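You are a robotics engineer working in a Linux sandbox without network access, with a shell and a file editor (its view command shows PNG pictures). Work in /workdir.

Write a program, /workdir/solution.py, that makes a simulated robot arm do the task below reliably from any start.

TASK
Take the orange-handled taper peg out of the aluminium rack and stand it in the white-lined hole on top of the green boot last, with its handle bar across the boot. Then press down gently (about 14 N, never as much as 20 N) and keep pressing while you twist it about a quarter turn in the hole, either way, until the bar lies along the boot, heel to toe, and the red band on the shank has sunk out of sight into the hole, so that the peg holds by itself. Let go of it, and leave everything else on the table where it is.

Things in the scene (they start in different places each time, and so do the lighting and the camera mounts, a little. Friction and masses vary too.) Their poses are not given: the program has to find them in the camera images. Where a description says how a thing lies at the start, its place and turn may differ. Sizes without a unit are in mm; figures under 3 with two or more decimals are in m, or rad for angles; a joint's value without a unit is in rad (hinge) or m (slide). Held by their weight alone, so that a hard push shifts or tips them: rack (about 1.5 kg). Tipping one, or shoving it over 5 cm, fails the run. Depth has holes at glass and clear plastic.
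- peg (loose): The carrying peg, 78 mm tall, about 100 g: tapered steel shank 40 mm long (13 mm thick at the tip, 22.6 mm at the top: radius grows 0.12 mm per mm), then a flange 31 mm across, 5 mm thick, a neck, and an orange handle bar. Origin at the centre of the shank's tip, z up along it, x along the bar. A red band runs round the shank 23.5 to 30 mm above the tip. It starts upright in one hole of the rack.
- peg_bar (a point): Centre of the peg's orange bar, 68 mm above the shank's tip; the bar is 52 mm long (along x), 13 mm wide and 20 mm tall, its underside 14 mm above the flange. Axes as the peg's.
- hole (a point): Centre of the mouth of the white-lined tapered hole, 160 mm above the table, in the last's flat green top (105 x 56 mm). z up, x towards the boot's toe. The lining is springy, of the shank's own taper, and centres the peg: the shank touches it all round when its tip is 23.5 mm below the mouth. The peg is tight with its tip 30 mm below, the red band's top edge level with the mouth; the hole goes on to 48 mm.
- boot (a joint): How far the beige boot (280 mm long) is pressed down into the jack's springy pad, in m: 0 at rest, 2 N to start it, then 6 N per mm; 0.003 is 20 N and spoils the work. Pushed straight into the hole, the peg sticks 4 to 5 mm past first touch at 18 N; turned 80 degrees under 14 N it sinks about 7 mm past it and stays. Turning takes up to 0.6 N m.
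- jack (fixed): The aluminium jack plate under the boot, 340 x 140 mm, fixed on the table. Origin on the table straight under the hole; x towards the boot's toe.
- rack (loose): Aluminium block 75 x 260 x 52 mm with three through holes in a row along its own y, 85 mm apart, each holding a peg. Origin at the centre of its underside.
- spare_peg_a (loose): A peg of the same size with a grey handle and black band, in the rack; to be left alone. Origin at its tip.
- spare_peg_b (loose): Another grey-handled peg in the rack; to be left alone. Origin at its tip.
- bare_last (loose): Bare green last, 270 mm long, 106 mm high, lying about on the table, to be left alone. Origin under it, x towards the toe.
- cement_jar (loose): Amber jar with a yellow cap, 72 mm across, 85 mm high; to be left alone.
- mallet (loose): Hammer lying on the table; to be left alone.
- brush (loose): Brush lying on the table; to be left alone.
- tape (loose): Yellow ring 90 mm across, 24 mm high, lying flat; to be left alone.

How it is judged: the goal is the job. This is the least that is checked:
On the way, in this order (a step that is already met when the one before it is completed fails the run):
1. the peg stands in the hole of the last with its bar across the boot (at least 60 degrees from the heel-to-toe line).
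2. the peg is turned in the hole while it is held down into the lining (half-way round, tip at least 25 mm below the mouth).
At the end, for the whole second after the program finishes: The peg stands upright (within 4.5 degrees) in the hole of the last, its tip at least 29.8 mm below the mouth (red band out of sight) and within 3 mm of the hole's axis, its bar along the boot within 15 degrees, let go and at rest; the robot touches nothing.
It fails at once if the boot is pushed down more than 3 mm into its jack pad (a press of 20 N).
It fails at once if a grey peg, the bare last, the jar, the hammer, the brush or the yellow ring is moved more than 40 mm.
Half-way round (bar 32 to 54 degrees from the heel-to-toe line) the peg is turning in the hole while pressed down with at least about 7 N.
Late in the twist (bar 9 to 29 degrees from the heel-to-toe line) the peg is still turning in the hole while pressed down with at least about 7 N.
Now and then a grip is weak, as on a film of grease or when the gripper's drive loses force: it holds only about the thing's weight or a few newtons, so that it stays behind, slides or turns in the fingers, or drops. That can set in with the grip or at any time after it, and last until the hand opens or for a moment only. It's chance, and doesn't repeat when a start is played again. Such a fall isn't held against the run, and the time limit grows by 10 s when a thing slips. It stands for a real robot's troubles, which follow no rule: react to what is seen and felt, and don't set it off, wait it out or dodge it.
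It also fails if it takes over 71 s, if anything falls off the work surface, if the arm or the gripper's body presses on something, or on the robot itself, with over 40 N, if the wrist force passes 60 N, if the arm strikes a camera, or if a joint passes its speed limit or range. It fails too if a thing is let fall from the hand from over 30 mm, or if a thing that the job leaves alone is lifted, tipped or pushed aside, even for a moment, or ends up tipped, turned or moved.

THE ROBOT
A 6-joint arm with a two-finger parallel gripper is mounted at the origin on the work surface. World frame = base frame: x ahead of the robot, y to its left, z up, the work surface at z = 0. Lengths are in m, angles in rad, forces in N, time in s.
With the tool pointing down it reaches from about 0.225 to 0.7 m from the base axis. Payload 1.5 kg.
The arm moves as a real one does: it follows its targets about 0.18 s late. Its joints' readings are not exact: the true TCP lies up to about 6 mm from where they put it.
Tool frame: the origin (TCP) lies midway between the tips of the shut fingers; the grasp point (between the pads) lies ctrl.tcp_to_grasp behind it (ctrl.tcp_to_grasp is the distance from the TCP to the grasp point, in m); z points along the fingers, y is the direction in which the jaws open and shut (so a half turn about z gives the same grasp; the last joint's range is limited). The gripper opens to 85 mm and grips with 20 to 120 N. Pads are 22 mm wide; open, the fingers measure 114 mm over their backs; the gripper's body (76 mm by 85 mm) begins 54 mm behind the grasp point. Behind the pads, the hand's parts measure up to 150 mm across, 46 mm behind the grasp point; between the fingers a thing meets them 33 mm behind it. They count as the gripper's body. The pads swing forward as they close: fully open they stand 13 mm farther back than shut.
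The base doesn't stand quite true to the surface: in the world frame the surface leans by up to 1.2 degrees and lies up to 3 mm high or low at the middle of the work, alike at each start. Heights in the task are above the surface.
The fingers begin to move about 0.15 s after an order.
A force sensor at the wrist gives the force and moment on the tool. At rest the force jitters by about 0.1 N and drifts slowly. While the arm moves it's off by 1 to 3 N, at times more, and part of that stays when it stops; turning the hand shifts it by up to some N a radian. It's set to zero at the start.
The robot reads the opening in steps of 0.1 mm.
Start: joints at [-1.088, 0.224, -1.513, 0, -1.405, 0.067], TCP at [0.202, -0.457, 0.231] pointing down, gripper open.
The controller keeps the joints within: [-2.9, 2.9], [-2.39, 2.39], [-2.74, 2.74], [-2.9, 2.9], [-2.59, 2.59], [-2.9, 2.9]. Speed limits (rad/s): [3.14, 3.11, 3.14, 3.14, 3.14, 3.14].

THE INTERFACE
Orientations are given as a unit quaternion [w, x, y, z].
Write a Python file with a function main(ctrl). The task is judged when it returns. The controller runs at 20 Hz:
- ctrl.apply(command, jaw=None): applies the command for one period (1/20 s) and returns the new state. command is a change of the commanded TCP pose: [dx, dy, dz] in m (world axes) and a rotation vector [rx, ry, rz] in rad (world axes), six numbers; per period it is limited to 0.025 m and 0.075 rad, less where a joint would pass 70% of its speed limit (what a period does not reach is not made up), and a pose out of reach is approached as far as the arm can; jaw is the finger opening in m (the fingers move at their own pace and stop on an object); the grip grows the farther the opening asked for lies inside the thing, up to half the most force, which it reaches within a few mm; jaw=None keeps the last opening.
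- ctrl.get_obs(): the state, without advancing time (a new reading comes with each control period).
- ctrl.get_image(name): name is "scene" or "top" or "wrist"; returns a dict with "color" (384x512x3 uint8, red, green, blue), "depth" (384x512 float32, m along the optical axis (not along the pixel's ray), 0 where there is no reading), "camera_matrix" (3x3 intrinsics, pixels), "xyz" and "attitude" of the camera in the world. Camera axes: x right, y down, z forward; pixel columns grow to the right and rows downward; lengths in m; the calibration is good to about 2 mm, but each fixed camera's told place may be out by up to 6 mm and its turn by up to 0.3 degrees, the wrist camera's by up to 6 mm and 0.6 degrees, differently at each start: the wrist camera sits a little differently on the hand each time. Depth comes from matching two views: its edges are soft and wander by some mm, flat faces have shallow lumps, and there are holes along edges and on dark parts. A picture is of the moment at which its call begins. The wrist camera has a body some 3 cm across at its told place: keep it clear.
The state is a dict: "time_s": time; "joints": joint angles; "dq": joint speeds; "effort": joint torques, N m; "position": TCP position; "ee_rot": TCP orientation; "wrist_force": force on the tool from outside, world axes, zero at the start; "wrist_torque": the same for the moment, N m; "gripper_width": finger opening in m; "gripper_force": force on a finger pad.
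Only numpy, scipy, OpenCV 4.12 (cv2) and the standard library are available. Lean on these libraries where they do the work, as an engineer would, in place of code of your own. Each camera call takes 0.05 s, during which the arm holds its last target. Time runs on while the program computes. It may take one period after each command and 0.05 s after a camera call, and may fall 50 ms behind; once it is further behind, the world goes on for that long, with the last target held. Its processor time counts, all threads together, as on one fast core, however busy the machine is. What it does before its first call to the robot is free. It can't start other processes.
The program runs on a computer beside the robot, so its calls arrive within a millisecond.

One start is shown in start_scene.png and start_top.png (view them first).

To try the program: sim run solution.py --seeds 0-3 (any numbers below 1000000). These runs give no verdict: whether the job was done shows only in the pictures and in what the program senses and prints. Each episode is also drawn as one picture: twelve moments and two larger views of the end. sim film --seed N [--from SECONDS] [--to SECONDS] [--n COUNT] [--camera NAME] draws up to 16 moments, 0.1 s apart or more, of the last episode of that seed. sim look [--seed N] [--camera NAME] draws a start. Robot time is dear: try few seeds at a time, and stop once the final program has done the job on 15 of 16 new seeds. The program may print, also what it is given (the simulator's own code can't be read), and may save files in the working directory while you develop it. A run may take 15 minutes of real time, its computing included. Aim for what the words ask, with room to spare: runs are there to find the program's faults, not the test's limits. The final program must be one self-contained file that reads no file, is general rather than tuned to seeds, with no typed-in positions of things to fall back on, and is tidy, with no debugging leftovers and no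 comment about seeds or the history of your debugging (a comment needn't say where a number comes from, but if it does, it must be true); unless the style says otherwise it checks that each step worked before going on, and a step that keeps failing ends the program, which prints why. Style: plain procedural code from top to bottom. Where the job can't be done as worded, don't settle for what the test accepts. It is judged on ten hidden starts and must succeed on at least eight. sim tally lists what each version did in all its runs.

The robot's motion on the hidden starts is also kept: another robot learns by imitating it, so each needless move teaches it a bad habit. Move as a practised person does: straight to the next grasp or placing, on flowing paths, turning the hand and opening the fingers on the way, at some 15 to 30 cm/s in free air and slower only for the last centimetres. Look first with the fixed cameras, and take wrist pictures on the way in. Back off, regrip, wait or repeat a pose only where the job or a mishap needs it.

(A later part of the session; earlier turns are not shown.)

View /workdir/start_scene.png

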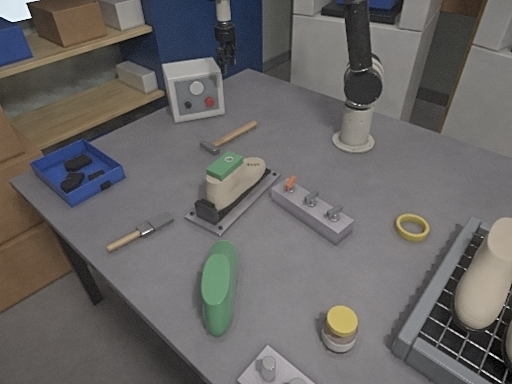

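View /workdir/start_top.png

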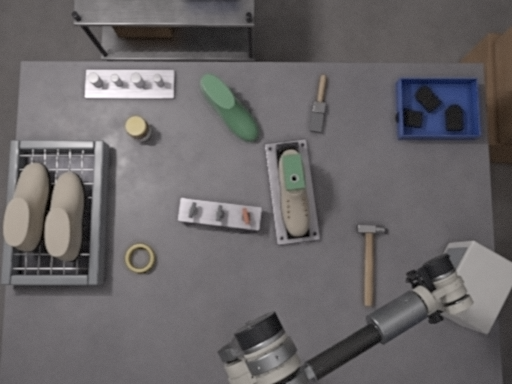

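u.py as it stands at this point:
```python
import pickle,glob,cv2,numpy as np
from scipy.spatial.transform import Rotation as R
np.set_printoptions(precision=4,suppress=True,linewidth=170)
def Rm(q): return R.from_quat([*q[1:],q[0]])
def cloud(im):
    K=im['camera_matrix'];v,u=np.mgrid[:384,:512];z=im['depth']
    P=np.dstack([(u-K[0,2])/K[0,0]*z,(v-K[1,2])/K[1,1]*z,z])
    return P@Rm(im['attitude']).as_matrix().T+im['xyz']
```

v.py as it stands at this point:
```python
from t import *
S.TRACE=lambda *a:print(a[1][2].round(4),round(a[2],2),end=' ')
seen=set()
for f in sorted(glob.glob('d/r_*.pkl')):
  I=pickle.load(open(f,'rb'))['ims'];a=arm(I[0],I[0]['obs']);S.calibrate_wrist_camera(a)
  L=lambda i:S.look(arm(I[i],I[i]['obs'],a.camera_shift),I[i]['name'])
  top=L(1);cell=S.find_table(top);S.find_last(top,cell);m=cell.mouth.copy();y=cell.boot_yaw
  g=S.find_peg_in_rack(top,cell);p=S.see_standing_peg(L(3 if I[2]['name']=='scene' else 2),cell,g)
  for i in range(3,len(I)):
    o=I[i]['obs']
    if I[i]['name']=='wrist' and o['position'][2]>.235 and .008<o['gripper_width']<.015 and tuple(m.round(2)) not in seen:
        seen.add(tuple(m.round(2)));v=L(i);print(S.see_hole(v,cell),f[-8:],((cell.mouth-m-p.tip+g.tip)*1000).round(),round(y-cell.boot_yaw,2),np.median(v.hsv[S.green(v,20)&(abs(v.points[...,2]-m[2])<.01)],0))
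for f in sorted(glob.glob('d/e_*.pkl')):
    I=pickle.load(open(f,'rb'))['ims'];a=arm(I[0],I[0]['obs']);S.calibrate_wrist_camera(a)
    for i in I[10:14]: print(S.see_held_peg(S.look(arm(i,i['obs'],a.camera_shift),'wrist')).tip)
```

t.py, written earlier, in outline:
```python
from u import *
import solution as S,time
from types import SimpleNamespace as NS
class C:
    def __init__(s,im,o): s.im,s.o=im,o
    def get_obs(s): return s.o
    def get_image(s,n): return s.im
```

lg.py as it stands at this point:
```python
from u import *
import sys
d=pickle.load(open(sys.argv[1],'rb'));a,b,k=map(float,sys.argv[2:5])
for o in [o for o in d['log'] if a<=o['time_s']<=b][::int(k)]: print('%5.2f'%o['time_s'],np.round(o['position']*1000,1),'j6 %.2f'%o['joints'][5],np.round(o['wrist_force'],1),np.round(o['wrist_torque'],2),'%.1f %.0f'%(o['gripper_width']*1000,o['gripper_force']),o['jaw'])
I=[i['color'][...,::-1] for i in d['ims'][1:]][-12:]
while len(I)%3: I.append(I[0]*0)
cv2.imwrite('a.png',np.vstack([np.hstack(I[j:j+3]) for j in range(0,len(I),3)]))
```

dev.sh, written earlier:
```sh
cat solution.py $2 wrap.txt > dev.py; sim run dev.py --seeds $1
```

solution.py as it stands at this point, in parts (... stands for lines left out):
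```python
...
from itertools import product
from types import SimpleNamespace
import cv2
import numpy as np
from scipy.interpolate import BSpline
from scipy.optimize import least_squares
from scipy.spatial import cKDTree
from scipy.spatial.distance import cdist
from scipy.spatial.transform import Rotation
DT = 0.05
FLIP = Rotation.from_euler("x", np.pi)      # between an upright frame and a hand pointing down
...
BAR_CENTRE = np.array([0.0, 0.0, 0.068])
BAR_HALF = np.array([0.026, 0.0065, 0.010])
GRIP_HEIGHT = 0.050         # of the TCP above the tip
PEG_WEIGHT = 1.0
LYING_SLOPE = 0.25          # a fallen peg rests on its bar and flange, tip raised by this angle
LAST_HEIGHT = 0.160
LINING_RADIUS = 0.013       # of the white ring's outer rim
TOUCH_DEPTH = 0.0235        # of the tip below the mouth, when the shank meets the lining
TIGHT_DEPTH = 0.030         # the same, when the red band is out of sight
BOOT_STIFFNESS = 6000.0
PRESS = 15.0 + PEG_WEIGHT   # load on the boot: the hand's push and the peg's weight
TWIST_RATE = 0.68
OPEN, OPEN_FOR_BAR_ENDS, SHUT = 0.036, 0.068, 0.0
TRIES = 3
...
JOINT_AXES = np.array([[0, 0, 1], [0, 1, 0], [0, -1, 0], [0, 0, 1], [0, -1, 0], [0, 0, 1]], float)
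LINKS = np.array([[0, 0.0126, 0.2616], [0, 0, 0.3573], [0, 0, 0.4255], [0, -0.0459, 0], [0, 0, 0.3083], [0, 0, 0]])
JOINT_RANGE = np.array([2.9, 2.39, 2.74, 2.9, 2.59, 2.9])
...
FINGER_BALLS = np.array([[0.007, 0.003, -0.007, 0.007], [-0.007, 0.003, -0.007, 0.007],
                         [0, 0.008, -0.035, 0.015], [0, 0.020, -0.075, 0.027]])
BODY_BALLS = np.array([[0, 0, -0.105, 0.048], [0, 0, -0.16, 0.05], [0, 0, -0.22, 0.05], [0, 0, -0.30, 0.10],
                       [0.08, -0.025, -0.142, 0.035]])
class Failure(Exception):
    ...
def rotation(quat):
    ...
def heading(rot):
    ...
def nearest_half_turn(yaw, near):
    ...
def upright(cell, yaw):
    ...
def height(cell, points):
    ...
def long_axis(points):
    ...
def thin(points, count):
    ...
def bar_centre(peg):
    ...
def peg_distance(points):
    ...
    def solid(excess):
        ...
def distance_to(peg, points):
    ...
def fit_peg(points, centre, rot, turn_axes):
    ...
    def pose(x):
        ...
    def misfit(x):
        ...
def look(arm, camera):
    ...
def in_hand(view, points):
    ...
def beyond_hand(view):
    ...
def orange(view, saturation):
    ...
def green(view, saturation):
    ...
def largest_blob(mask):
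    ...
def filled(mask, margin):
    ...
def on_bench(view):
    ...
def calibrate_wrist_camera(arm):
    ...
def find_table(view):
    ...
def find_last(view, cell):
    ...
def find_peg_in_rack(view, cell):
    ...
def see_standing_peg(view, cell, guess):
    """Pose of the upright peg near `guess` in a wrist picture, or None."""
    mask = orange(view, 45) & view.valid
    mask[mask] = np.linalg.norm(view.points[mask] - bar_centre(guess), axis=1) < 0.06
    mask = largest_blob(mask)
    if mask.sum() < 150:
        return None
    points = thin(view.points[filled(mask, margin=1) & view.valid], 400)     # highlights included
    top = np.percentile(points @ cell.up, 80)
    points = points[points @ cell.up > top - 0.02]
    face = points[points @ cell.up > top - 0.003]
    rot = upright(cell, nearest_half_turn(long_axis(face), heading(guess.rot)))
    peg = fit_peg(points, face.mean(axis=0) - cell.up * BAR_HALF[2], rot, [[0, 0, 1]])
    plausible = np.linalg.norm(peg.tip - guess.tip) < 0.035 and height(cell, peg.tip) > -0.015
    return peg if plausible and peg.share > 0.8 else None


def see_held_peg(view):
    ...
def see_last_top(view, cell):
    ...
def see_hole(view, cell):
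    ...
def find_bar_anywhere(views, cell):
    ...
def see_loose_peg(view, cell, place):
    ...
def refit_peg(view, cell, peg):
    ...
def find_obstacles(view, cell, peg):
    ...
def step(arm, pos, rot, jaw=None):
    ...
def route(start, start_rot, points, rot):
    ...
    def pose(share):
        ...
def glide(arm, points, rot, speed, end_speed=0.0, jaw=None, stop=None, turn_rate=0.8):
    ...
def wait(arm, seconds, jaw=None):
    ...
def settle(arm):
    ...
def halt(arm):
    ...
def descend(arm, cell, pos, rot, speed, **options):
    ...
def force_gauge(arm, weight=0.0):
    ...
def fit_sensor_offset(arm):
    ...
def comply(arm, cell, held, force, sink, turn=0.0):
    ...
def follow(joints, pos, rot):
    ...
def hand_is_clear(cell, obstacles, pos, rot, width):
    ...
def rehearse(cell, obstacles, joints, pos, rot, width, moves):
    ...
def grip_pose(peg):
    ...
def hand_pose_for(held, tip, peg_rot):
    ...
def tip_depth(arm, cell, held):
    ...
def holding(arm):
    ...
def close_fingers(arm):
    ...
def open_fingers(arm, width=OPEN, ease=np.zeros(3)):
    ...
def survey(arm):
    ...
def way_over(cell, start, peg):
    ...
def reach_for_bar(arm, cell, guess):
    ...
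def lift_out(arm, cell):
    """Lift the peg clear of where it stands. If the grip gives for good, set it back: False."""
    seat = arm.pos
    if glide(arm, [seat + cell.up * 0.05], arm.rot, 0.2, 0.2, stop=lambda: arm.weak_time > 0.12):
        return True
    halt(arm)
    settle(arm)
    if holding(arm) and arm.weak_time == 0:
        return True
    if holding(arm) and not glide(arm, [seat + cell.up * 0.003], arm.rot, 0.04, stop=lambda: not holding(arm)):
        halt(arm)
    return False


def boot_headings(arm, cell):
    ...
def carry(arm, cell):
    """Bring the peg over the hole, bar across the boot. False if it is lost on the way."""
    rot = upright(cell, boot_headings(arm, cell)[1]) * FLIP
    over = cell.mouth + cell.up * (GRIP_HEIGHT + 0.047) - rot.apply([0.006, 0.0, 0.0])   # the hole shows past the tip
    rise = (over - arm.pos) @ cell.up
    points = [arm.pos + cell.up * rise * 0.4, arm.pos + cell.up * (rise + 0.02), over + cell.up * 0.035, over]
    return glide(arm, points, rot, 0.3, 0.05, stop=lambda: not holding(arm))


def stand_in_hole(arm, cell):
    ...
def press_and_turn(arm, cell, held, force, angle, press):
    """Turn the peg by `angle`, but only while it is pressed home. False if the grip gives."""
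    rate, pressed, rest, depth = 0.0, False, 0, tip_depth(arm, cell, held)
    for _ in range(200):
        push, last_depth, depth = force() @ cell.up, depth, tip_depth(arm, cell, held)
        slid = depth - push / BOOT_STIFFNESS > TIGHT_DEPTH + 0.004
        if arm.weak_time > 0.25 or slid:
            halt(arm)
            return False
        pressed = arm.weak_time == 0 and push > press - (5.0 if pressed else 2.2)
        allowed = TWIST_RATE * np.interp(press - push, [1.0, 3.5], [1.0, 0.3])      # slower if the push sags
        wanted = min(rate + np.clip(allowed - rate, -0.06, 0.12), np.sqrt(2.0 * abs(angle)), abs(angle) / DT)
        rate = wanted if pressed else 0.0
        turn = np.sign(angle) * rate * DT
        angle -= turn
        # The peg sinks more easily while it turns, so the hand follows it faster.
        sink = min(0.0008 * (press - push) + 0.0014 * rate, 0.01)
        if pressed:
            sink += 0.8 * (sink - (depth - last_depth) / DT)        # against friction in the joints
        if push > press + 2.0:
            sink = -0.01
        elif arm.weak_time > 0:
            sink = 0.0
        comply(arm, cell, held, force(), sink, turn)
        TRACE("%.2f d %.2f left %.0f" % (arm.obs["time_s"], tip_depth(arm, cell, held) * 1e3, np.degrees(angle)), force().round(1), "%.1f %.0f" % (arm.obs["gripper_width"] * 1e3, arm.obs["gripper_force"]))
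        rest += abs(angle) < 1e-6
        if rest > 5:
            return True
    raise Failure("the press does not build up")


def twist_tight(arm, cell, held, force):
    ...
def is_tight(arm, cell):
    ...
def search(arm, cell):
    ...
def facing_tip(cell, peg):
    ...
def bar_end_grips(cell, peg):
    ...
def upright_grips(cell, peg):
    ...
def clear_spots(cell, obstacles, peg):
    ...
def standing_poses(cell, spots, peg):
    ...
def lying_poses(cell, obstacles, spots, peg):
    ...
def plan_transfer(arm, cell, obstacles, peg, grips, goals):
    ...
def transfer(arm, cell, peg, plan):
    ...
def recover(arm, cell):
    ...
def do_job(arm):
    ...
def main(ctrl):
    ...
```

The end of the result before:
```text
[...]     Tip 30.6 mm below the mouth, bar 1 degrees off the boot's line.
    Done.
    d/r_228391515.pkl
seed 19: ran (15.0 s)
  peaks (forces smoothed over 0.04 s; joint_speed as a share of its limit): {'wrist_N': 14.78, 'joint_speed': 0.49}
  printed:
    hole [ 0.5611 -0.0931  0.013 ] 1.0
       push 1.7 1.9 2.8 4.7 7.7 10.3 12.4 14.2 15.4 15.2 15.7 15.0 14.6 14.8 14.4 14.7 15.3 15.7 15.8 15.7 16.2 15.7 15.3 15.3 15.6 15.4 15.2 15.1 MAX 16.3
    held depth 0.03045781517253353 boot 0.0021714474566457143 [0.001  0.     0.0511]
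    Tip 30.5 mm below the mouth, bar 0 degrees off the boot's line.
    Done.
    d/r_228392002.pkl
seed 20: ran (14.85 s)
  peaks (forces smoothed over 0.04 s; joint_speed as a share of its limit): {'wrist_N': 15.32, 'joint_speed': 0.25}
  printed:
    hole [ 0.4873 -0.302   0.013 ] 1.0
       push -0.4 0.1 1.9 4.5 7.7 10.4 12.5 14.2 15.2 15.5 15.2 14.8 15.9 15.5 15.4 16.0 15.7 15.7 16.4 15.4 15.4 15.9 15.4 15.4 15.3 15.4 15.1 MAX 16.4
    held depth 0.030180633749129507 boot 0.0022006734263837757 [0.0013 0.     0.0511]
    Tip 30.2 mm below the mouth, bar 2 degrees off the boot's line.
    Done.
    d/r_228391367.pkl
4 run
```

```bash
cd /workdir; python3 - <<'E'
s=open('solution.py').read()
def rep(a,b):
    global s
    assert s.count(a)==1,(s.count(a),a)
    s=s.replace(a,b)
rep('''    if holding(arm) and not glide(arm, [seat + cell.up * 0.003], arm.rot, 0.04, stop=lambda: not holding(arm)):
        halt(arm)
''','''    low = seat + cell.up * 0.018        # from here it slips back into its hole when let go
    if holding(arm) and (arm.pos - low) @ cell.up > 0:
        if not glide(arm, [low], arm.rot, 0.04, stop=lambda: not holding(arm)):
            halt(arm)
''')
rep("0.0014 * rate","0.0017 * rate")
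rep('''    over = cell.mouth + cell.up * (GRIP_HEIGHT + 0.047) - rot.apply([0.006, 0.0, 0.0])   # the hole shows past the tip
''','''    over = cell.mouth + cell.up * (GRIP_HEIGHT + 0.047)
    over -= rot.apply([0.006, 0.0, 0.0])        # so that the camera sees the hole past the tip
''')
rep('''    rate, pressed, rest, depth''','''    rate, pressed, rest, depth''')
open('traced.py','w').write(s)
s=''.join(l for l in s.splitlines(True) if 'TRACE(' not in l)
open('solution.py','w').write(s)
E
awk 'length>120{print FILENAME": "FNR}' solution.py; python3 -m pyflakes solution.py 2>&1 | head; sed -n '325,560p' solution.py; wc -l solution.py
```

```bash
cd /workdir; sim run solution.py --seeds 100-103 | grep -v drawn
```

```text
        mask = orange(view, 60) & on_bench(view) & (height(cell, view.points) < 0.23)
        count, labels, stats, _ = cv2.connectedComponentsWithStats(mask.astype(np.uint8))
        for label in 1 + np.flatnonzero(stats[1:, cv2.CC_STAT_AREA] > 15):
            points, hue = view.points[labels == label], np.median(view.hsv[labels == label, 0])
            centre = np.median(points, axis=0).astype(float)
            area = len(points) * (np.linalg.norm(centre - view.eye) / view.focal) ** 2
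            compact = np.percentile(np.linalg.norm(points - centre, axis=1), 80) < 0.032
            if compact and 5 <= hue <= 11 and area > best_area:
                best, best_area = centre, area
    return best


def see_loose_peg(view, cell, place):
    """Pose of the peg, standing or lying with its bar near `place`, in a wrist picture, or None."""
    near = view.valid & (np.linalg.norm(view.points - place, axis=2) < 0.07)
    hue, saturation, _ = cv2.split(view.hsv)
    bar = largest_blob(near & orange(view, 45) & (hue > 4))
    band = largest_blob(near & ((hue < 3) | (hue > 170)) & (saturation > 70))
    if bar.sum() < 150:
        return None
    points = view.points[filled(bar, margin=1) & near].astype(float)
    centre = np.median(points, axis=0) - cell.up * 0.006
    if band.sum() > 25:
        axis = centre - (np.median(view.points[band], axis=0) - cell.up * 0.008)
        if np.hypot(*axis[:2]) > 0.025:
            rot = Rotation.align_vectors([axis, cell.up], [[0, 0, 1], [0, 1, 0]], [np.inf, 1])[0]
            peg = fit_peg(thin(points, 300), centre, rot, [[0, 1, 0], [0, 0, 1]])
            return refit_peg(view, cell, peg)
    guess = SimpleNamespace(tip=centre - cell.up * BAR_CENTRE[2], rot=upright(cell, long_axis(points)))
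    return see_standing_peg(view, cell, guess)


def refit_peg(view, cell, peg):
    """The whole pose refined from the points near it, or None if they do not fit."""
    points = view.points[view.valid & (height(cell, view.points) > 0.006)]
    points = points[np.linalg.norm(points - bar_centre(peg), axis=1) < 0.08]
    for reach in (0.008, 0.004):
        near = points[distance_to(peg, points) < reach]
        if len(near) < 200:
            return None
        peg = fit_peg(thin(near, 500), bar_centre(peg), peg.rot, np.eye(3))
    return peg if peg.share > 0.65 else None


def find_obstacles(view, cell, peg):
    """Tops of the things on the table: from the wrist picture near the peg, from the survey elsewhere."""
    seen = thin(view.points[view.valid & beyond_hand(view) & (height(cell, view.points) > 0.008)], 20000)
    seen = seen[(distance_to(peg, seen) > 0.01) & (np.linalg.norm(seen[:, :2] - peg.tip[:2], axis=1) < 0.2)]
    seen = seen[cKDTree(seen).query(seen, 6)[0][:, -1] < 0.005]       # drops stray points at edges
    far = np.linalg.norm(cell.clutter[:, :2] - bar_centre(peg)[:2], axis=1) > 0.1
    points = np.vstack([thin(seen, 5000), cell.clutter[far]])
    return SimpleNamespace(heights=height(cell, points), tree=cKDTree(points[:, :2]))


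# ---------------------------------------------------------------- moving

def step(arm, pos, rot, jaw=None):
    """Command one period."""
    move = pos - arm.pos
    arm.obs = arm.ctrl.apply(np.r_[move, (rot * arm.rot.inv()).as_rotvec()], jaw)
    arm.pos, arm.rot, arm.speed = pos, rot, np.linalg.norm(move) / DT
    arm.readings.append((rotation(arm.obs["ee_rot"]).as_matrix(), arm.obs["wrist_force"]))
    arm.weak_time = 0.0 if arm.obs["gripper_force"] > 25 else arm.weak_time + DT


def route(start, start_rot, points, rot):
    """A spline with the given control points: its length, its turn and its pose at a share of the way."""
    control = np.vstack([start, *points])
    degree = min(3, len(control) - 1)
    knots = np.r_[np.zeros(degree), np.linspace(0, 1, len(control) - degree + 1), np.ones(degree)]
    path = BSpline(knots, control, degree)(np.linspace(0, 1, 200))
    arc = np.r_[0, np.cumsum(np.linalg.norm(np.diff(path, axis=0), axis=1))]
    turn = (rot * start_rot.inv()).as_rotvec()

    def pose(share):
        return (np.array([np.interp(share * arc[-1], arc, axis) for axis in path.T]),
                Rotation.from_rotvec(turn * share ** 2 * (3 - 2 * share)) * start_rot)

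    return max(arc[-1], 1e-6), max(np.linalg.norm(turn), 1e-6), pose


def glide(arm, points, rot, speed, end_speed=0.0, jaw=None, stop=None, turn_rate=0.8):
    """Follow a spline with the control points `points`, turning to `rot`. False if `stop` ends it."""
    length, turn, pose = route(arm.pos, arm.rot, points, rot)
    speed = min(speed, turn_rate * length / turn)
    done, pace = 0.0, arm.speed
    while done < length:
        pace = min(speed, pace + 0.7 * DT, np.sqrt(end_speed ** 2 + 0.8 * (length - done)))
        done = min(length, done + pace * DT)
        step(arm, *pose(done / length), jaw)
        if stop is not None and stop():
            arm.speed = 0.0
            return False
    arm.speed = end_speed
    return True


def wait(arm, seconds, jaw=None):
    for _ in range(round(seconds / DT)):
        step(arm, arm.pos, arm.rot, jaw)


def settle(arm):
    """Let the arm catch up with its target; if it does not, go on from where it is."""
    for _ in range(12):
        if np.linalg.norm(arm.obs["position"] - arm.pos) < 0.003:
            return
        wait(arm, DT)
    arm.pos, arm.rot = np.array(arm.obs["position"]), rotation(arm.obs["ee_rot"])


def halt(arm):
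    """Take the target back to where the lagging arm is, so that it stops short."""
    back = arm.obs["position"] - arm.pos
    step(arm, arm.pos + back * min(1.0, 0.02 / max(np.linalg.norm(back), 1e-6)), arm.rot)
    arm.speed = 0.0


def descend(arm, cell, pos, rot, speed, **options):
    """Go down to `pos`, lining up over it in the upper part of the way."""
    drop = (arm.pos - pos) @ cell.up
    return glide(arm, [arm.pos - cell.up * drop * 0.15, pos + cell.up * drop * 0.65,
                       pos + cell.up * drop * 0.35, pos], rot, speed, **options)


def force_gauge(arm, weight=0.0):
    """A function that reads the contact force, zeroed now, plus `weight` resting on the boot."""
    offset = arm.sensor_offset
    zero = np.median([force - rot @ offset for rot, force in arm.readings[-8:]], axis=0) - [0, 0, weight]
    return lambda: arm.readings[-1][1] - arm.readings[-1][0] @ offset - zero


def fit_sensor_offset(arm):
    """The force sensor's sideways offset turns with the hand: fit it to the readings so far."""
    rots, forces = (np.array(column) for column in zip(*arm.readings))
    basis = np.concatenate([rots[:, :2, :2], np.broadcast_to(np.eye(2), (len(rots), 2, 2))], axis=2)
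    solution = np.linalg.lstsq(basis.reshape(-1, 4), forces[:, :2].ravel(), rcond=0.01)[0]
    arm.sensor_offset = np.r_[solution[:2], 0.0]


def comply(arm, cell, held, force, sink, turn=0.0):
    """One period in the hole: sink, turn about the peg's axis and give way to sideways force."""
    side = force - cell.up * (force @ cell.up)
    size = max(np.linalg.norm(side), 1e-6)
    give = side / size * np.clip(0.0006 * (size - 1.0), 0.0, 0.004)
    spin = Rotation.from_rotvec(cell.up * turn)
    lever = arm.rot.apply(held.tip)
    step(arm, arm.pos + lever - spin.apply(lever) + (give - cell.up * sink) * DT, spin * arm.rot)


def follow(joints, pos, rot):
    """The joint angles next to `joints` that give the pose, or None if they are not safe to use."""
    goal = rot.as_matrix() @ np.diag([-1.0, -1.0, 1.0])
    for _ in range(8):
        frame, origins, axes = np.eye(3), [np.zeros(3)], []
        for angle, axis, link in zip(joints, JOINT_AXES, LINKS):
            frame = frame @ cv2.Rodrigues(axis * angle)[0]
            axes.append(frame @ axis)
            origins.append(origins[-1] + frame @ link)
        error = np.r_[pos - origins[-1], cv2.Rodrigues(goal @ frame.T)[0].ravel()]
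        if np.linalg.norm(error) < 0.005:
            bent = joints[2] < -0.4 and joints[4] < -0.5        # elbow and wrist are far from straight
            return joints if bent and np.all(np.abs(joints) < JOINT_RANGE - 0.1) else None
        jacobian = np.c_[np.cross(axes, origins[-1] - np.array(origins[:-1])), axes].T
        joints = joints + np.linalg.lstsq(jacobian, error, rcond=0.01)[0]
    return None


def hand_is_clear(cell, obstacles, pos, rot, width):
    finger = FINGER_BALLS + [0, width / 2, 0, 0]
    balls = np.vstack([BODY_BALLS, finger, finger * [1, -1, 1, 1]])
    for centre, radius in zip(pos + rot.apply(balls[:, :3]), balls[:, 3]):
        clearance = height(cell, centre) - radius
        if clearance < 0.2 and clearance < obstacles.heights[
                obstacles.tree.query_ball_point(centre[:2], radius)].max(initial=0.0):
            return False
    return True


def rehearse(cell, obstacles, joints, pos, rot, width, moves):
    """The joint angles after the (points, rot) glides, or None if the arm can't make them freely."""
    if not all(hand_is_clear(cell, obstacles, points[-1], end_rot, width) for points, end_rot in moves):
        return None
    for points, end_rot in moves:
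        length, turn, pose = route(pos, rot, points, end_rot)
        for share in np.linspace(0, 1, 2 + int(length / 0.04 + turn / 0.3))[1:]:
            pos, rot = pose(share)
            joints = follow(joints, pos, rot)
            if joints is None or not hand_is_clear(cell, obstacles, pos, rot, width):
                return None
    return joints


# ---------------------------------------------------------------- holding

def grip_pose(peg):
    return peg.tip + peg.rot.apply([0.0, 0.0, GRIP_HEIGHT]), peg.rot * FLIP


def hand_pose_for(held, tip, peg_rot):
    """Where the hand must be to bring the held peg to the given pose."""
    rot = peg_rot * held.rot.inv()
    return tip - rot.apply(held.tip), rot


def tip_depth(arm, cell, held):
    """How far the held peg's tip is below where the mouth is with the boot at rest."""
    tip = arm.obs["position"] + rotation(arm.obs["ee_rot"]).apply(held.tip)
    return (cell.mouth - tip) @ cell.up


def holding(arm):
    return arm.obs["gripper_width"] > 0.008


def close_fingers(arm):
    """True if they close firmly on something."""
    for _ in range(20):
        step(arm, arm.pos, arm.rot, SHUT)
        if arm.obs["gripper_force"] > 40:
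            break
    return holding(arm) and arm.weak_time == 0


def open_fingers(arm, width=OPEN, ease=np.zeros(3)):
    """Open the fingers, moving by `ease` while they get going."""
    for i in range(20):
        step(arm, arm.pos + ease * (0.5 if i < 2 else 0.0), arm.rot, width)
        if arm.obs["gripper_width"] > width - 0.008:
            return
    raise Failure("the fingers do not open")


# ---------------------------------------------------------------- the job

def survey(arm):
937 solution.py
```

```text
seed 100: ran (14.85 s)
  peaks (forces smoothed over 0.04 s; joint_speed as a share of its limit): {'wrist_N': 15.31, 'joint_speed': 0.47}
  printed:
    Tip 30.6 mm below the mouth, bar 0 degrees off the boot's line.
    Done.
seed 101: ran (15.95 s)
  peaks (forces smoothed over 0.04 s; joint_speed as a share of its limit): {'wrist_N': 15.65, 'joint_speed': 0.34}
  printed:
    Tip 30.7 mm below the mouth, bar 1 degrees off the boot's line.
    Done.
seed 102: ran (15.2 s)
  peaks (forces smoothed over 0.04 s; joint_speed as a share of its limit): {'wrist_N': 15.4, 'joint_speed': 0.28}
  printed:
    Tip 31.0 mm below the mouth, bar 1 degrees off the boot's line.
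    Done.
seed 103: ran (14.95 s)
  peaks (forces smoothed over 0.04 s; joint_speed as a share of its limit): {'wrist_N': 15.26, 'joint_speed': 0.26}
  printed:
    Tip 30.5 mm below the mouth, bar 1 degrees off the boot's line.
    Done.
4 run
```

```bash
cd /workdir; sim run solution.py --seeds 104-109 | grep -v "drawn\|printed"
```

```text
seed 104: ran (15.05 s)
  peaks (forces smoothed over 0.04 s; joint_speed as a share of its limit): {'wrist_N': 15.88, 'joint_speed': 0.49}
    Tip 30.7 mm below the mouth, bar 2 degrees off the boot's line.
    Done.
seed 105: ran (14.85 s)
  peaks (forces smoothed over 0.04 s; joint_speed as a share of its limit): {'wrist_N': 19.53, 'joint_speed': 0.25}
    Tip 30.4 mm below the mouth, bar 2 degrees off the boot's line.
    Done.
seed 106: ran (18.06 s, 0.06 s of it while the program computed)
  peaks (forces smoothed over 0.04 s; joint_speed as a share of its limit): {'wrist_N': 19.32, 'joint_speed': 0.26}
    The tip is only 30.1 mm deep; working it in.
    Tip 31.2 mm below the mouth, bar 1 degrees off the boot's line.
    Done.
seed 107: ran (14.85 s)
  peaks (forces smoothed over 0.04 s; joint_speed as a share of its limit): {'wrist_N': 15.99, 'joint_speed': 0.25}
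    Tip 30.6 mm below the mouth, bar 2 degrees off the boot's line.
    Done.
seed 108: ran (15.35 s)
  peaks (forces smoothed over 0.04 s; joint_speed as a share of its limit): {'wrist_N': 15.63, 'joint_speed': 0.23}
    Tip 30.2 mm below the mouth, bar 2 degrees off the boot's line.
    Done.
seed 109: ran (14.6 s)
  peaks (forces smoothed over 0.04 s; joint_speed as a share of its limit): {'wrist_N': 16.29, 'joint_speed': 0.24}
    Tip 30.2 mm below the mouth, bar 2 degrees off the boot's line.
    Done.
6 run
```

```bash
cd /workdir; sed -i 's/cat solution.py/cat traced.py/' dev.sh; bash dev.sh 105-106 | grep -v drawn | tee o.txt; cat > v.py <<'E'
from u import *
import re
for f in re.findall(r'd/r_\d+.pkl',open('o.txt').read()):
    L=pickle.load(open(f,'rb'))['log'];print(f)
    for o in L[::3]:
        if o['time_s']>7.8 or 4<o['time_s']<5.2: print('%.2f'%o['time_s'],(o['position']*1000).round(1),o['wrist_force'].round(1),o['joints'][5].round(2),round(o['gripper_force']))
E
python3 v.py
```

```text
seed 105: ran (14.35 s)
  peaks (forces smoothed over 0.04 s; joint_speed as a share of its limit): {'wrist_N': 15.2, 'joint_speed': 0.25}
  printed:
    hole [ 0.4193 -0.2189  0.0128] 1.0
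       push 0.1 0.8 1.8 4.0 7.5 10.3 12.7 14.5 15.2 15.4 15.1 15.5 15.7 15.5 15.8 15.9 16.2 16.3 15.7 16.0 15.9 16.2 16.3 15.9 15.8 15.4 15.1 MAX 16.5
    held depth 0.030447713507596258 boot 0.0023068945487852988 [0.0018 0.     0.0512]
    Tip 30.3 mm below the mouth, bar 2 degrees off the boot's line.
    Done.
    d/r_228599185.pkl
seed 106: ran (18.0 s)
  peaks (forces smoothed over 0.04 s; joint_speed as a share of its limit): {'wrist_N': 19.41, 'joint_speed': 0.26}
  printed:
    hole [ 0.5561 -0.3462  0.0129] 1.0
       push 0.5 0.9 2.8 5.6 9.2 12.3 15.0 16.3 14.9 13.9 13.7 14.2 14.1 13.9 14.4 15.4 15.5 15.2 15.8 16.6 16.4 16.6 17.0 16.7 17.3 17.0 17.3 MAX 17.5
    held depth 0.030107903157053723 boot 0.0022880932512239494 [-0.0025  0.      0.0512]
    The tip is only 30.1 mm deep; working it in.
       push 17.1 17.1 16.9 16.5 17.2 17.0 16.3 17.0 17.3 17.0 17.3 17.4 18.4 19.4 18.2 18.5 19.5 19.0 19.0 MAX 19.5
    held depth 0.031156088160176468 boot 0.002674694708723807 [-0.0029  0.      0.0511]
    Tip 31.2 mm below the mouth, bar 1 degrees off the boot's line.
    Done.
    d/r_228611725.pkl
2 run
d/r_228599185.pkl
4.10 [483.4  43.2  68.1] [-1.2  0.1 -3.1] 0.49 59
4.25 [483.   43.1  91.7] [-2.8  0.1 -0.9] 0.49 59
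4.40 [483.2  43.1 116.5] [-2.4 -0.9 -1.8] 0.49 59
4.55 [483.1  42.5 145.4] [-2.4  0.1 -1.5] 0.53 59
4.70 [482.2  38.7 175.3] [-2.   0.  -1.1] 0.6 59
4.85 [479.7  29.  203.6] [-2.3  0.2 -1.7] 0.7 59
5.00 [475.3  11.9 227.7] [-1.4  0.5 -1.2] 0.81 59
5.15 [469.3 -11.4 245.8] [-0.4  1.8 -0.3] 0.93 59
7.90 [ 419.1 -218.6  198.4] [ 2.3 -1.3 -1.2] 1.43 59
8.05 [ 419.1 -218.6  194.6] [ 2.  -1.  -0.8] 1.43 59
8.20 [ 418.9 -218.5  191.6] [ 1.4 -0.4 -0.2] 1.43 60
8.35 [ 418.9 -218.4  189.9] [0.3 0.1 0.9] 1.43 60
8.50 [ 418.9 -218.3  188.5] [-0.5  1.1  3.1] 1.43 60
8.65 [ 418.9 -218.4  187.3] [-1.2  1.5  6.6] 1.43 61
8.80 [ 418.9 -218.4  186.4] [-1.4  1.4  9.4] 1.43 61
8.95 [ 418.9 -218.4  185.7] [-1.2  1.9 11.7] 1.43 61
9.10 [ 418.9 -218.4  185.2] [-0.9  1.5 13.6] 1.44 61
9.25 [ 418.9 -218.3  184.8] [-0.6  1.3 14.3] 1.43 62
9.40 [ 418.8 -218.3  184.4] [ 0.3  1.2 14.5] 1.38 62
9.55 [ 418.7 -218.3  184. ] [ 0.4  1.1 14.2] 1.29 62
9.70 [ 418.7 -218.3  183.7] [ 0.9  1.7 14.6] 1.19 62
9.85 [ 418.7 -218.3  183.4] [ 1.   1.9 14.8] 1.09 62
10.00 [ 418.7 -218.3  183.1] [ 0.7  1.2 14.6] 0.99 62
10.15 [ 418.6 -218.2  182.8] [ 0.9  1.6 14.9] 0.89 62
10.30 [ 418.6 -218.2  182.6] [ 0.5  1.7 15. ] 0.79 62
10.45 [ 418.6 -218.2  182.4] [ 0.3  2.3 15.2] 0.69 62
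10.60 [ 418.6 -218.2  182.2] [-0.5  1.7 15.3] 0.58 62
10.75 [ 418.6 -218.2  182.1] [-0.4  1.7 14.7] 0.48 62
10.90 [ 418.5 -218.2  181.9] [-1.   1.3 15.1] 0.38 62
11.05 [ 418.6 -218.2  181.7] [-0.9  2.6 14.9] 0.28 62
11.20 [ 418.6 -218.2  181.6] [-1.   2.1 15.2] 0.18 62
11.35 [ 418.5 -218.2  181.4] [-1.7  1.5 15.3] 0.08 62
11.50 [ 418.5 -218.2  181.4] [-2.1  1.2 14.9] -0.01 62
11.65 [ 418.5 -218.2  181.3] [-2.   0.9 14.8] -0.07 62
11.80 [ 418.6 -218.2  181.3] [-2.8  1.1 14.4] -0.11 62
11.95 [ 418.6 -218.2  181.3] [-3.2  1.2 14.1] -0.13 62
12.15 [ 418.6 -218.1  181.2] [-2.6  1.  14.8] -0.13 62
12.30 [ 418.4 -217.9  180.8] [-3.2 -0.7 -0.4] -0.13 0
12.50 [ 416.8 -217.2  181.3] [-2.7 -0.7 -0.3] -0.13 0
12.65 [ 414.  -216.   186.1] [-3.4 -0.4 -1.9] -0.14 0
12.80 [ 415.3 -216.5  206.8] [-2.8 -0.3  0.1] -0.14 0
12.95 [ 415.9 -216.8  230.3] [-3.  -0.5  0.4] -0.14 0
d/r_228611725.pkl
4.10 [486.8 204.4  63.5] [-2.  -0.9 -0.2] 0.91 0
4.25 [487.  204.4  63.6] [-2.7 -0.2  8. ] 0.91 61
4.40 [485.9 203.8  64.1] [-1.2 -0.7 -1.8] 0.91 60
4.55 [483.1 202.3  81.3] [-1.7 -0.4 -2.2] 0.91 60
4.70 [484.2 203.3 107.7] [-2.4 -1.3 -2.1] 0.91 60
4.85 [483.5 202.7 142.6] [-1.8 -0.2 -1. ] 0.91 60
5.00 [485.6 191.  183.3] [-2.   0.4  0.4] 0.93 60
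5.15 [489.8 161.6 214.9] [-1.3 -0.3 -0.6] 0.93 60
7.90 [ 555.3 -349.7  222.8] [ 1.2  0.  -0.9] 1.09 60
8.05 [ 555.4 -349.8  217.9] [ 1.3 -0.  -0.8] 1.09 60
8.20 [ 555.5 -349.9  214. ] [ 1.4 -0.1 -1.1] 1.09 60
8.35 [ 555.6 -349.9  210.2] [ 1.3 -0.  -1.1] 1.09 60
8.50 [ 555.6 -349.9  206.4] [ 1.3 -0.2 -1. ] 1.09 60
8.65 [ 555.6 -350.   202.6] [ 1.2 -0.4 -1.1] 1.09 60
8.80 [ 555.6 -350.   198.9] [ 1.  -0.4 -0.7] 1.09 60
8.95 [ 555.4 -349.9  195.4] [ 0.1  0.3 -0.3] 1.09 60
9.10 [ 555.3 -349.9  193.5] [-1.1  0.6  1.2] 1.09 60
9.25 [ 555.3 -349.9  192.2] [-2.1  1.4  3.6] 1.09 60
9.40 [ 555.3 -349.9  190.9] [-2.5  1.7  7.2] 1.09 61
9.55 [ 555.3 -349.9  189.8] [-2.8  1.9 10.7] 1.09 61
9.70 [ 555.3 -349.9  188.9] [-2.2  1.8 13.3] 1.09 61
9.85 [ 555.3 -349.9  188.2] [-1.9  1.7 15.1] 1.09 62
10.00 [ 555.4 -350.   188. ] [-1.2  1.6 15.1] 1.06 62
10.15 [ 555.6 -350.   187.9] [-0.3  2.8 13.7] 0.98 61
10.30 [ 555.9 -350.   187.8] [ 0.   3.2 12.7] 0.89 61
10.45 [ 556.1 -349.9  187.5] [ 0.5  2.9 13.5] 0.81 61
10.60 [ 556.4 -349.9  187.2] [ 0.5  3.5 13.2] 0.74 61
10.75 [ 556.6 -349.8  187.1] [ 1.1  3.6 13.2] 0.66 61
10.90 [ 556.8 -349.7  186.8] [ 0.6  4.  13.5] 0.59 61
11.05 [ 557.1 -349.6  186.6] [ 0.7  4.7 14.5] 0.51 61
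11.20 [ 557.3 -349.4  186.4] [ 1.5  5.6 14.4] 0.42 61
11.35 [ 557.6 -349.2  186.3] [ 1.   5.  14.7] 0.32 61
11.50 [ 557.9 -348.9  186.1] [-0.2  3.9 15.1] 0.22 61
11.65 [ 558.2 -348.5  185.8] [-0.3  3.1 15.1] 0.12 61
11.80 [ 558.4 -348.2  185.6] [-0.8  1.8 15.7] 0.02 62
11.95 [ 558.6 -347.7  185.4] [-0.3  1.2 15.5] -0.08 61
12.10 [ 558.8 -347.4  185.2] [-1.4  1.  16. ] -0.18 62
12.25 [ 558.9 -347.   185. ] [-1.4  0.3 16.2] -0.28 62
12.40 [ 559.  -346.7  184.9] [-2.   0.9 16.4] -0.36 61
12.55 [ 559.1 -346.5  184.8] [-1.4  0.2 16.6] -0.42 62
12.70 [ 559.1 -346.3  184.8] [-2.8  0.9 16.4] -0.45 62
12.85 [ 559.1 -346.3  184.8] [-2.9  0.8 16.3] -0.46 62
13.05 [ 559.1 -346.3  184.8] [-2.8  0.5 16.4] -0.46 62
13.20 [ 559.1 -346.3  184.8] [-2.2 -1.3 16.2] -0.43 63
13.35 [ 559.1 -346.5  184.8] [-3.7 -4.2 15.4] -0.35 63
13.50 [ 559.  -346.8  184.8] [-3.  -5.3 16. ] -0.26 63
13.65 [ 558.9 -347.1  184.5] [-4.4 -5.1 16. ] -0.16 63
13.80 [ 558.9 -347.3  184.5] [-3.5 -6.  15.4] -0.08 63
13.95 [ 558.8 -347.5  184.5] [-4.9 -5.7 15.9] -0.02 63
14.10 [ 558.7 -347.6  184.2] [-5.  -6.2 16.6] 0.01 63
14.25 [ 558.7 -347.6  184.2] [-5.2 -6.3 16.2] 0.03 63
14.40 [ 558.6 -347.7  184.2] [-3.8 -3.7 16.4] 0.03 63
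14.55 [ 558.6 -347.7  184.2] [-2.4 -2.5 16.3] 0.01 62
14.70 [ 558.7 -347.6  184.1] [-1.2  0.2 17.2] -0.05 62
14.85 [ 558.8 -347.5  183.8] [-1.3  1.  18.3] -0.15 62
15.00 [ 558.9 -347.2  183.7] [-1.2  2.1 17.7] -0.24 62
15.15 [ 559.  -346.9  183.6] [-0.6  2.7 17.9] -0.33 62
15.30 [ 559.  -346.7  183.5] [-2.   4.3 17.7] -0.4 62
15.45 [ 559.1 -346.4  183.3] [ 0.4  3.6 18.3] -0.44 62
15.60 [ 559.  -346.4  183.3] [-0.8  4.3 18.3] -0.46 62
15.80 [ 559.  -346.4  183.3] [-0.8  3.9 18.2] -0.46 62
15.95 [ 558.8 -346.5  182.9] [-2.3 -2.2  1. ] -0.46 1
16.15 [ 556.7 -345.3  182.9] [-2.3 -2.1  0.2] -0.47 0
16.30 [ 555.  -343.5  187. ] [-2.8 -2.1 -1.7] -0.47 0
16.45 [ 556.8 -343.1  209.1] [-2.5 -2.1 -0.2] -0.47 0
16.60 [ 557.2 -343.4  233.1] [-2.8 -1.8  0.1] -0.47 0
```

```bash
cd /workdir; ls pics | grep _105; cat > v.py <<'E'
from t import *
import re
fs=sorted(glob.glob('pics/film_*_105.png'));cv2.imwrite('b.png',np.vstack([cv2.imread(f)[:675] for f in fs]))
f='d/r_228611725.pkl'
I=pickle.load(open(f,'rb'))['ims'];a=arm(I[0],I[0]['obs']);S.calibrate_wrist_camera(a);print(a.camera_shift)
L=lambda i:S.look(arm(I[i],I[i]['obs'],a.camera_shift),I[i]['name'])
top=L(1);cell=S.find_table(top);g=S.find_peg_in_rack(top,cell);v=L(2);p=S.see_standing_peg(v,cell,g);print(g.tip,p.tip,p.share,S.heading(p.rot))
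Q=(v.points[v.valid]-p.tip)@p.rot.as_matrix();Q=Q[(abs(Q[:,1])<.004)&(Q[:,2]>.06)&(abs(Q[:,0])<.04)];print(np.histogram(Q[:,0]*1000,np.arange(-32,33,2))[0])
h=S.see_held_peg(L(3));print(h.tip)
m=S.largest_blob(S.orange(v,45)&v.valid);c=I[2]['color'][...,::-1].copy();c2=c.copy();c2[m]=(0,255,0)
cv2.imwrite('a.png',np.hstack([c,c2,I[3]['color'][...,::-1]]))
E
python3 v.py; python3 lg.py d/r_228611725.pkl 3.4 4.6 2 ; python3 v.py >/dev/null
```

View /workdir/a.png

View /workdir/b.png

```text
film_56_105.png
film_58_105.png
[0.0006 0.0006 0.0046]
[0.4833 0.1998 0.01  ] [0.4872 0.2041 0.0125] 0.9414414414414415 2.712571941672012
[  0   0   0   0 110  69  51  48  54 408 474  78 217 205  96  81  63  61  56  55  50  50  46  44  53  52  49  15   2   3   0   1]
[-0.0038  0.      0.0511]
 3.40 [486.4 203.9  99.9] j6 0.85 [-1.2 -1.  -0. ] [-0.01  0.01  0.06] 36.0 0 None
 3.50 [486.5 204.3  88.9] j6 0.87 [-1.5 -0.8  0.2] [0.   0.04 0.04] 36.0 0 None
 3.60 [486.6 204.4  78.6] j6 0.89 [-2.2 -0.6  0.1] [0.01 0.04 0.04] 36.0 0 None
 3.70 [486.4 204.3  69.8] j6 0.90 [-1.9 -1.2 -0.7] [-0.    0.05  0.01] 36.0 0 None
 3.80 [486.2 204.2  64.8] j6 0.90 [-2.2 -1.1 -0.1] [-0.    0.05  0.02] 36.0 0 None
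 3.90 [486.5 204.3  63.6] j6 0.91 [-1.8 -0.9 -0.1] [-0.01  0.03  0.03] 36.0 0 0.0
 4.00 [486.8 204.4  63.5] j6 0.91 [-2.  -0.8 -0.2] [-0.    0.02  0.03] 30.0 0 0.0
 4.10 [486.8 204.4  63.5] j6 0.91 [-2.  -0.9 -0.2] [-0.01  0.03  0.04] 15.2 0 0.0
 4.20 [487.  204.4  63.6] j6 0.91 [-2.7 -0.3  8.2] [0.18 0.19 0.03] 12.1 61 None
 4.30 [487.  204.4  63.6] j6 0.91 [-2.9 -0.1  8. ] [0.21 0.18 0.02] 12.1 61 None
 4.40 [485.9 203.8  64.1] j6 0.91 [-1.2 -0.7 -1.8] [ 0.04 -0.04  0.04] 12.1 60 None
 4.50 [483.  202.3  72.7] j6 0.91 [-1.  -0.1 -3.3] [ 0.13 -0.12  0.02] 12.1 60 None
 4.60 [483.9 202.8  90.6] j6 0.91 [-1.7 -0.8 -1.2] [-0.    0.02  0.04] 12.1 60 None
```

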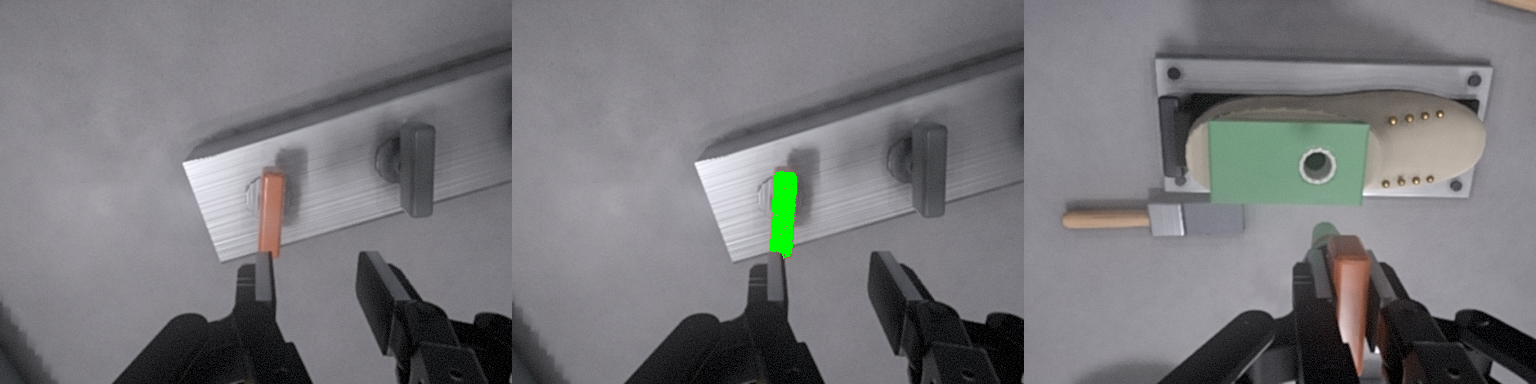

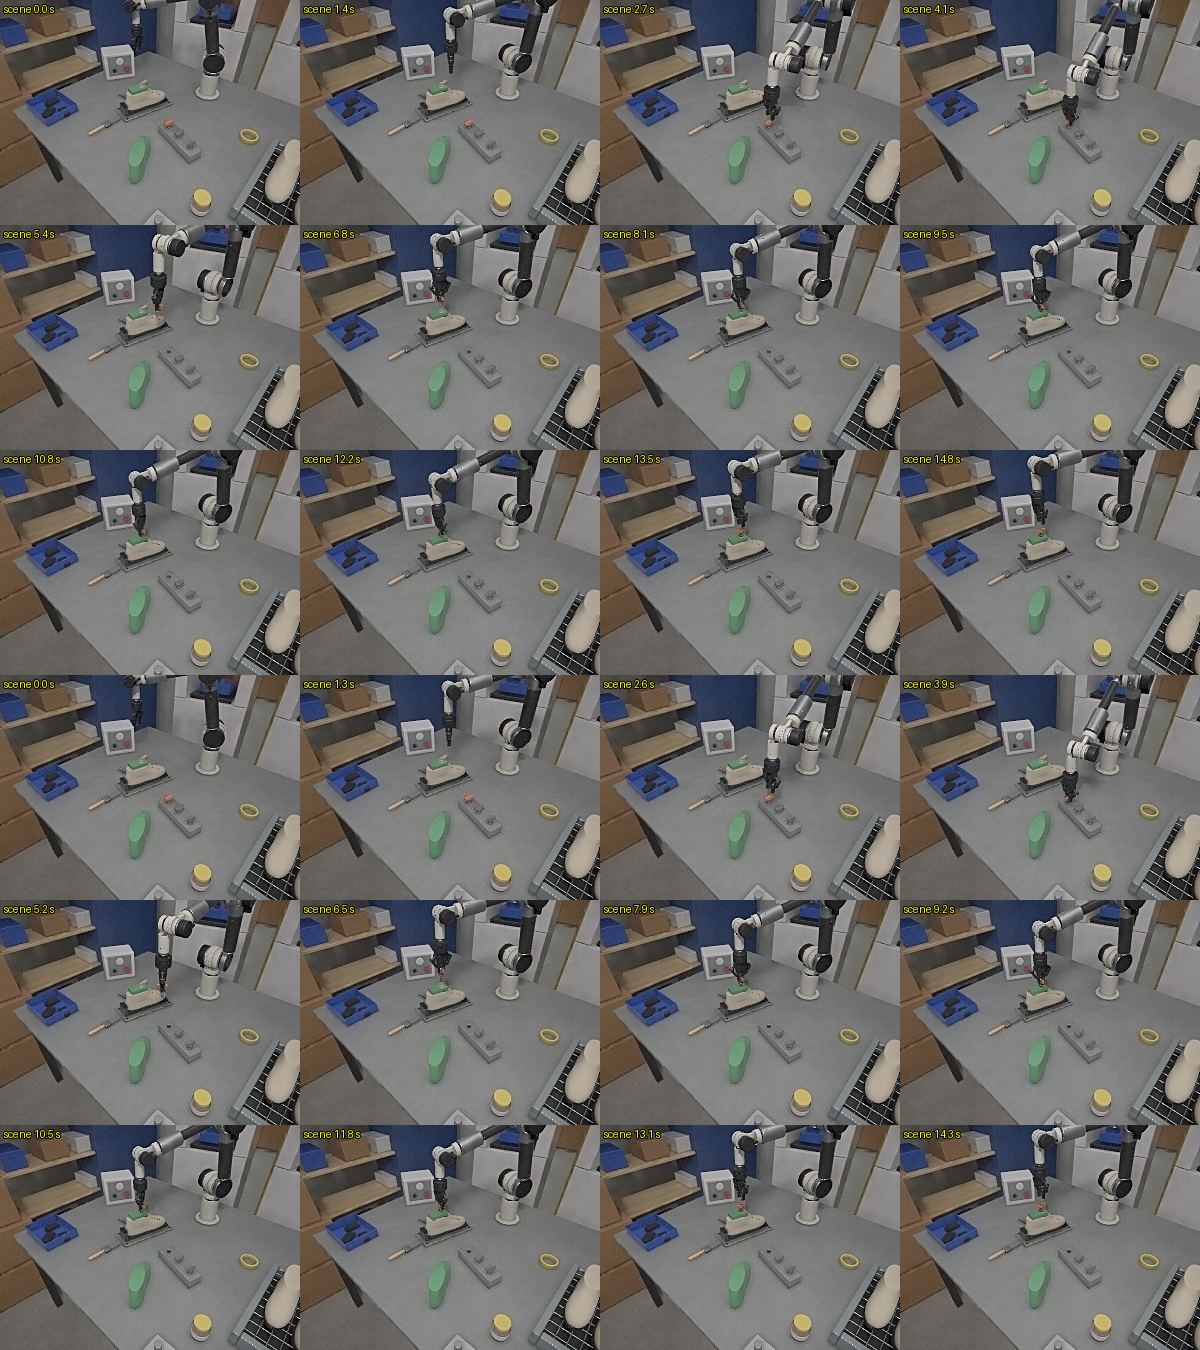

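```bash
cd /workdir; cat > m.py <<'E'
import numpy as np
def run(K,law,f0):
    x=c=0;a=b=0;q=[0]*5;last=0;F=[]
    for i in range(70):
        f=f0+K*x;v=(x-last)/.05;last=x;F.append(f);c+=law(f,v)*.05
        for k in range(10):
            q.append(c);u=q[-15] if len(q)>15 else 0
            a+=(u-a)*.005/.055;x+=(a-x)*.005/.055
    F=np.array(F);return '%.1f@%.2f'%(F.max(),np.argmax(F>13.8)*.05)
def old(f,v):
    s=min(.8*(16-f),10);return s+.8*(s-v) if f>13.8 else s
def new(g,b,cap):
    def l(f,v):
        s=min(g*(16-f),cap);return s+b*(s-v)*(f>3)
    return l
for n,l in [('old',old)]+[((g,b,c),new(g,b,c)) for g,b,c in ((.55,.8,8),(.55,.8,6),(.45,.8,8),(.6,.8,5),(.7,.8,5))]:
    print(n,[run(K,l,f0) for K in (2.5,4,5.5) for f0 in (0,5)])
E
python3 m.py
python3 - <<'E'
s=open('traced.py').read()
def rep(a,b):
    global s
    assert s.count(a)==1,(s.count(a),a)
    s=s.replace(a,b)
rep('''    peg = fit_peg(points, face.mean(axis=0) - cell.up * BAR_HALF[2], rot, [[0, 0, 1]])
''','''    # A finger may hide the bar's far end, so measure from the end next to the camera.
    middle, along = face.mean(axis=0), rot.apply([1.0, 0.0, 0.0])
    along *= np.sign((view.eye - middle) @ along)
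    middle = middle + along * (np.percentile((face - middle) @ along, 99) + 0.0005 - BAR_HALF[0])
    peg = fit_peg(points, middle - cell.up * BAR_HALF[2], rot, [[0, 0, 1]])
''')
open('traced.py','w').write(s)
E
cat > v.py <<'E'
from t import *
import traced as T
T.TRACE=lambda *a:0
seen=set()
for f in sorted(glob.glob('d/r_*.pkl')):
  d=pickle.load(open(f,'rb'));I=d['ims'];a=arm(I[0],I[0]['obs']);S.calibrate_wrist_camera(a)
  L=lambda i:S.look(arm(I[i],I[i]['obs'],a.camera_shift),I[i]['name'])
  top=L(1);cell=S.find_table(top);g=S.find_peg_in_rack(top,cell);k=3 if I[2]['name']=='scene' else 2
  if len(I)<=k+1 or not .008<I[k+1]['obs']['gripper_width']<.015 or tuple(g.tip.round(2)) in seen: continue
  seen.add(tuple(g.tip.round(2)));h=S.see_held_peg(L(k+1));o=[o for o in d['log'] if o['gripper_force']>40][0];Rh=Rm(o['ee_rot'])
  ex=lambda p:round(Rh.inv().apply(S.bar_centre(p)-o['position'])[0]*1000-S.bar_centre(h)[0]*1000,1)
  p=T.see_standing_peg(L(k),cell,g);print(f[-8:],ex(S.see_standing_peg(L(k),cell,g)),ex(p),round(p.share,2))
E
python3 v.py
```

```text
old ['16.0@0.85', '16.0@0.70', '16.1@0.55', '16.0@0.45', '17.9@0.45', '17.0@0.35']
(0.55, 0.8, 8) ['15.9@1.45', '15.9@1.10', '16.0@0.90', '16.0@0.70', '16.0@0.70', '16.0@0.35']
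(0.55, 0.8, 6) ['15.9@1.55', '15.9@1.10', '16.0@1.00', '16.0@0.70', '16.0@0.70', '16.0@0.35']
(0.45, 0.8, 8) ['15.7@1.75', '15.8@1.35', '16.0@1.10', '16.0@0.80', '16.0@0.80', '16.0@0.65']
(0.6, 0.8, 5) ['15.9@1.55', '16.0@1.10', '16.0@1.00', '16.0@0.70', '16.0@0.70', '16.0@0.40']
(0.7, 0.8, 5) ['16.0@1.45', '16.0@0.95', '16.0@0.90', '16.0@0.60', '16.0@0.70', '16.0@0.40']
6880.pkl -0.5 -0.5 0.97
0595.pkl -1.2 -1.2 0.97
2577.pkl -0.8 -0.8 0.97
2672.pkl -0.3 -0.3 0.98
5355.pkl -0.1 -0.1 0.96
3296.pkl -0.2 -0.2 0.96
9744.pkl -0.7 -0.7 0.98
8212.pkl -0.6 -0.6 0.99
4904.pkl -1.1 -1.1 0.98
5732.pkl -0.6 -0.6 0.99
6440.pkl -0.8 -0.8 0.98
5924.pkl -0.8 -0.8 0.98
4429.pkl -0.2 -0.2 0.97
7383.pkl -0.7 -0.7 0.97
1367.pkl -0.9 -0.9 0.98
9185.pkl -1.1 -1.1 0.99
1725.pkl 3.4 -0.4 0.95
```

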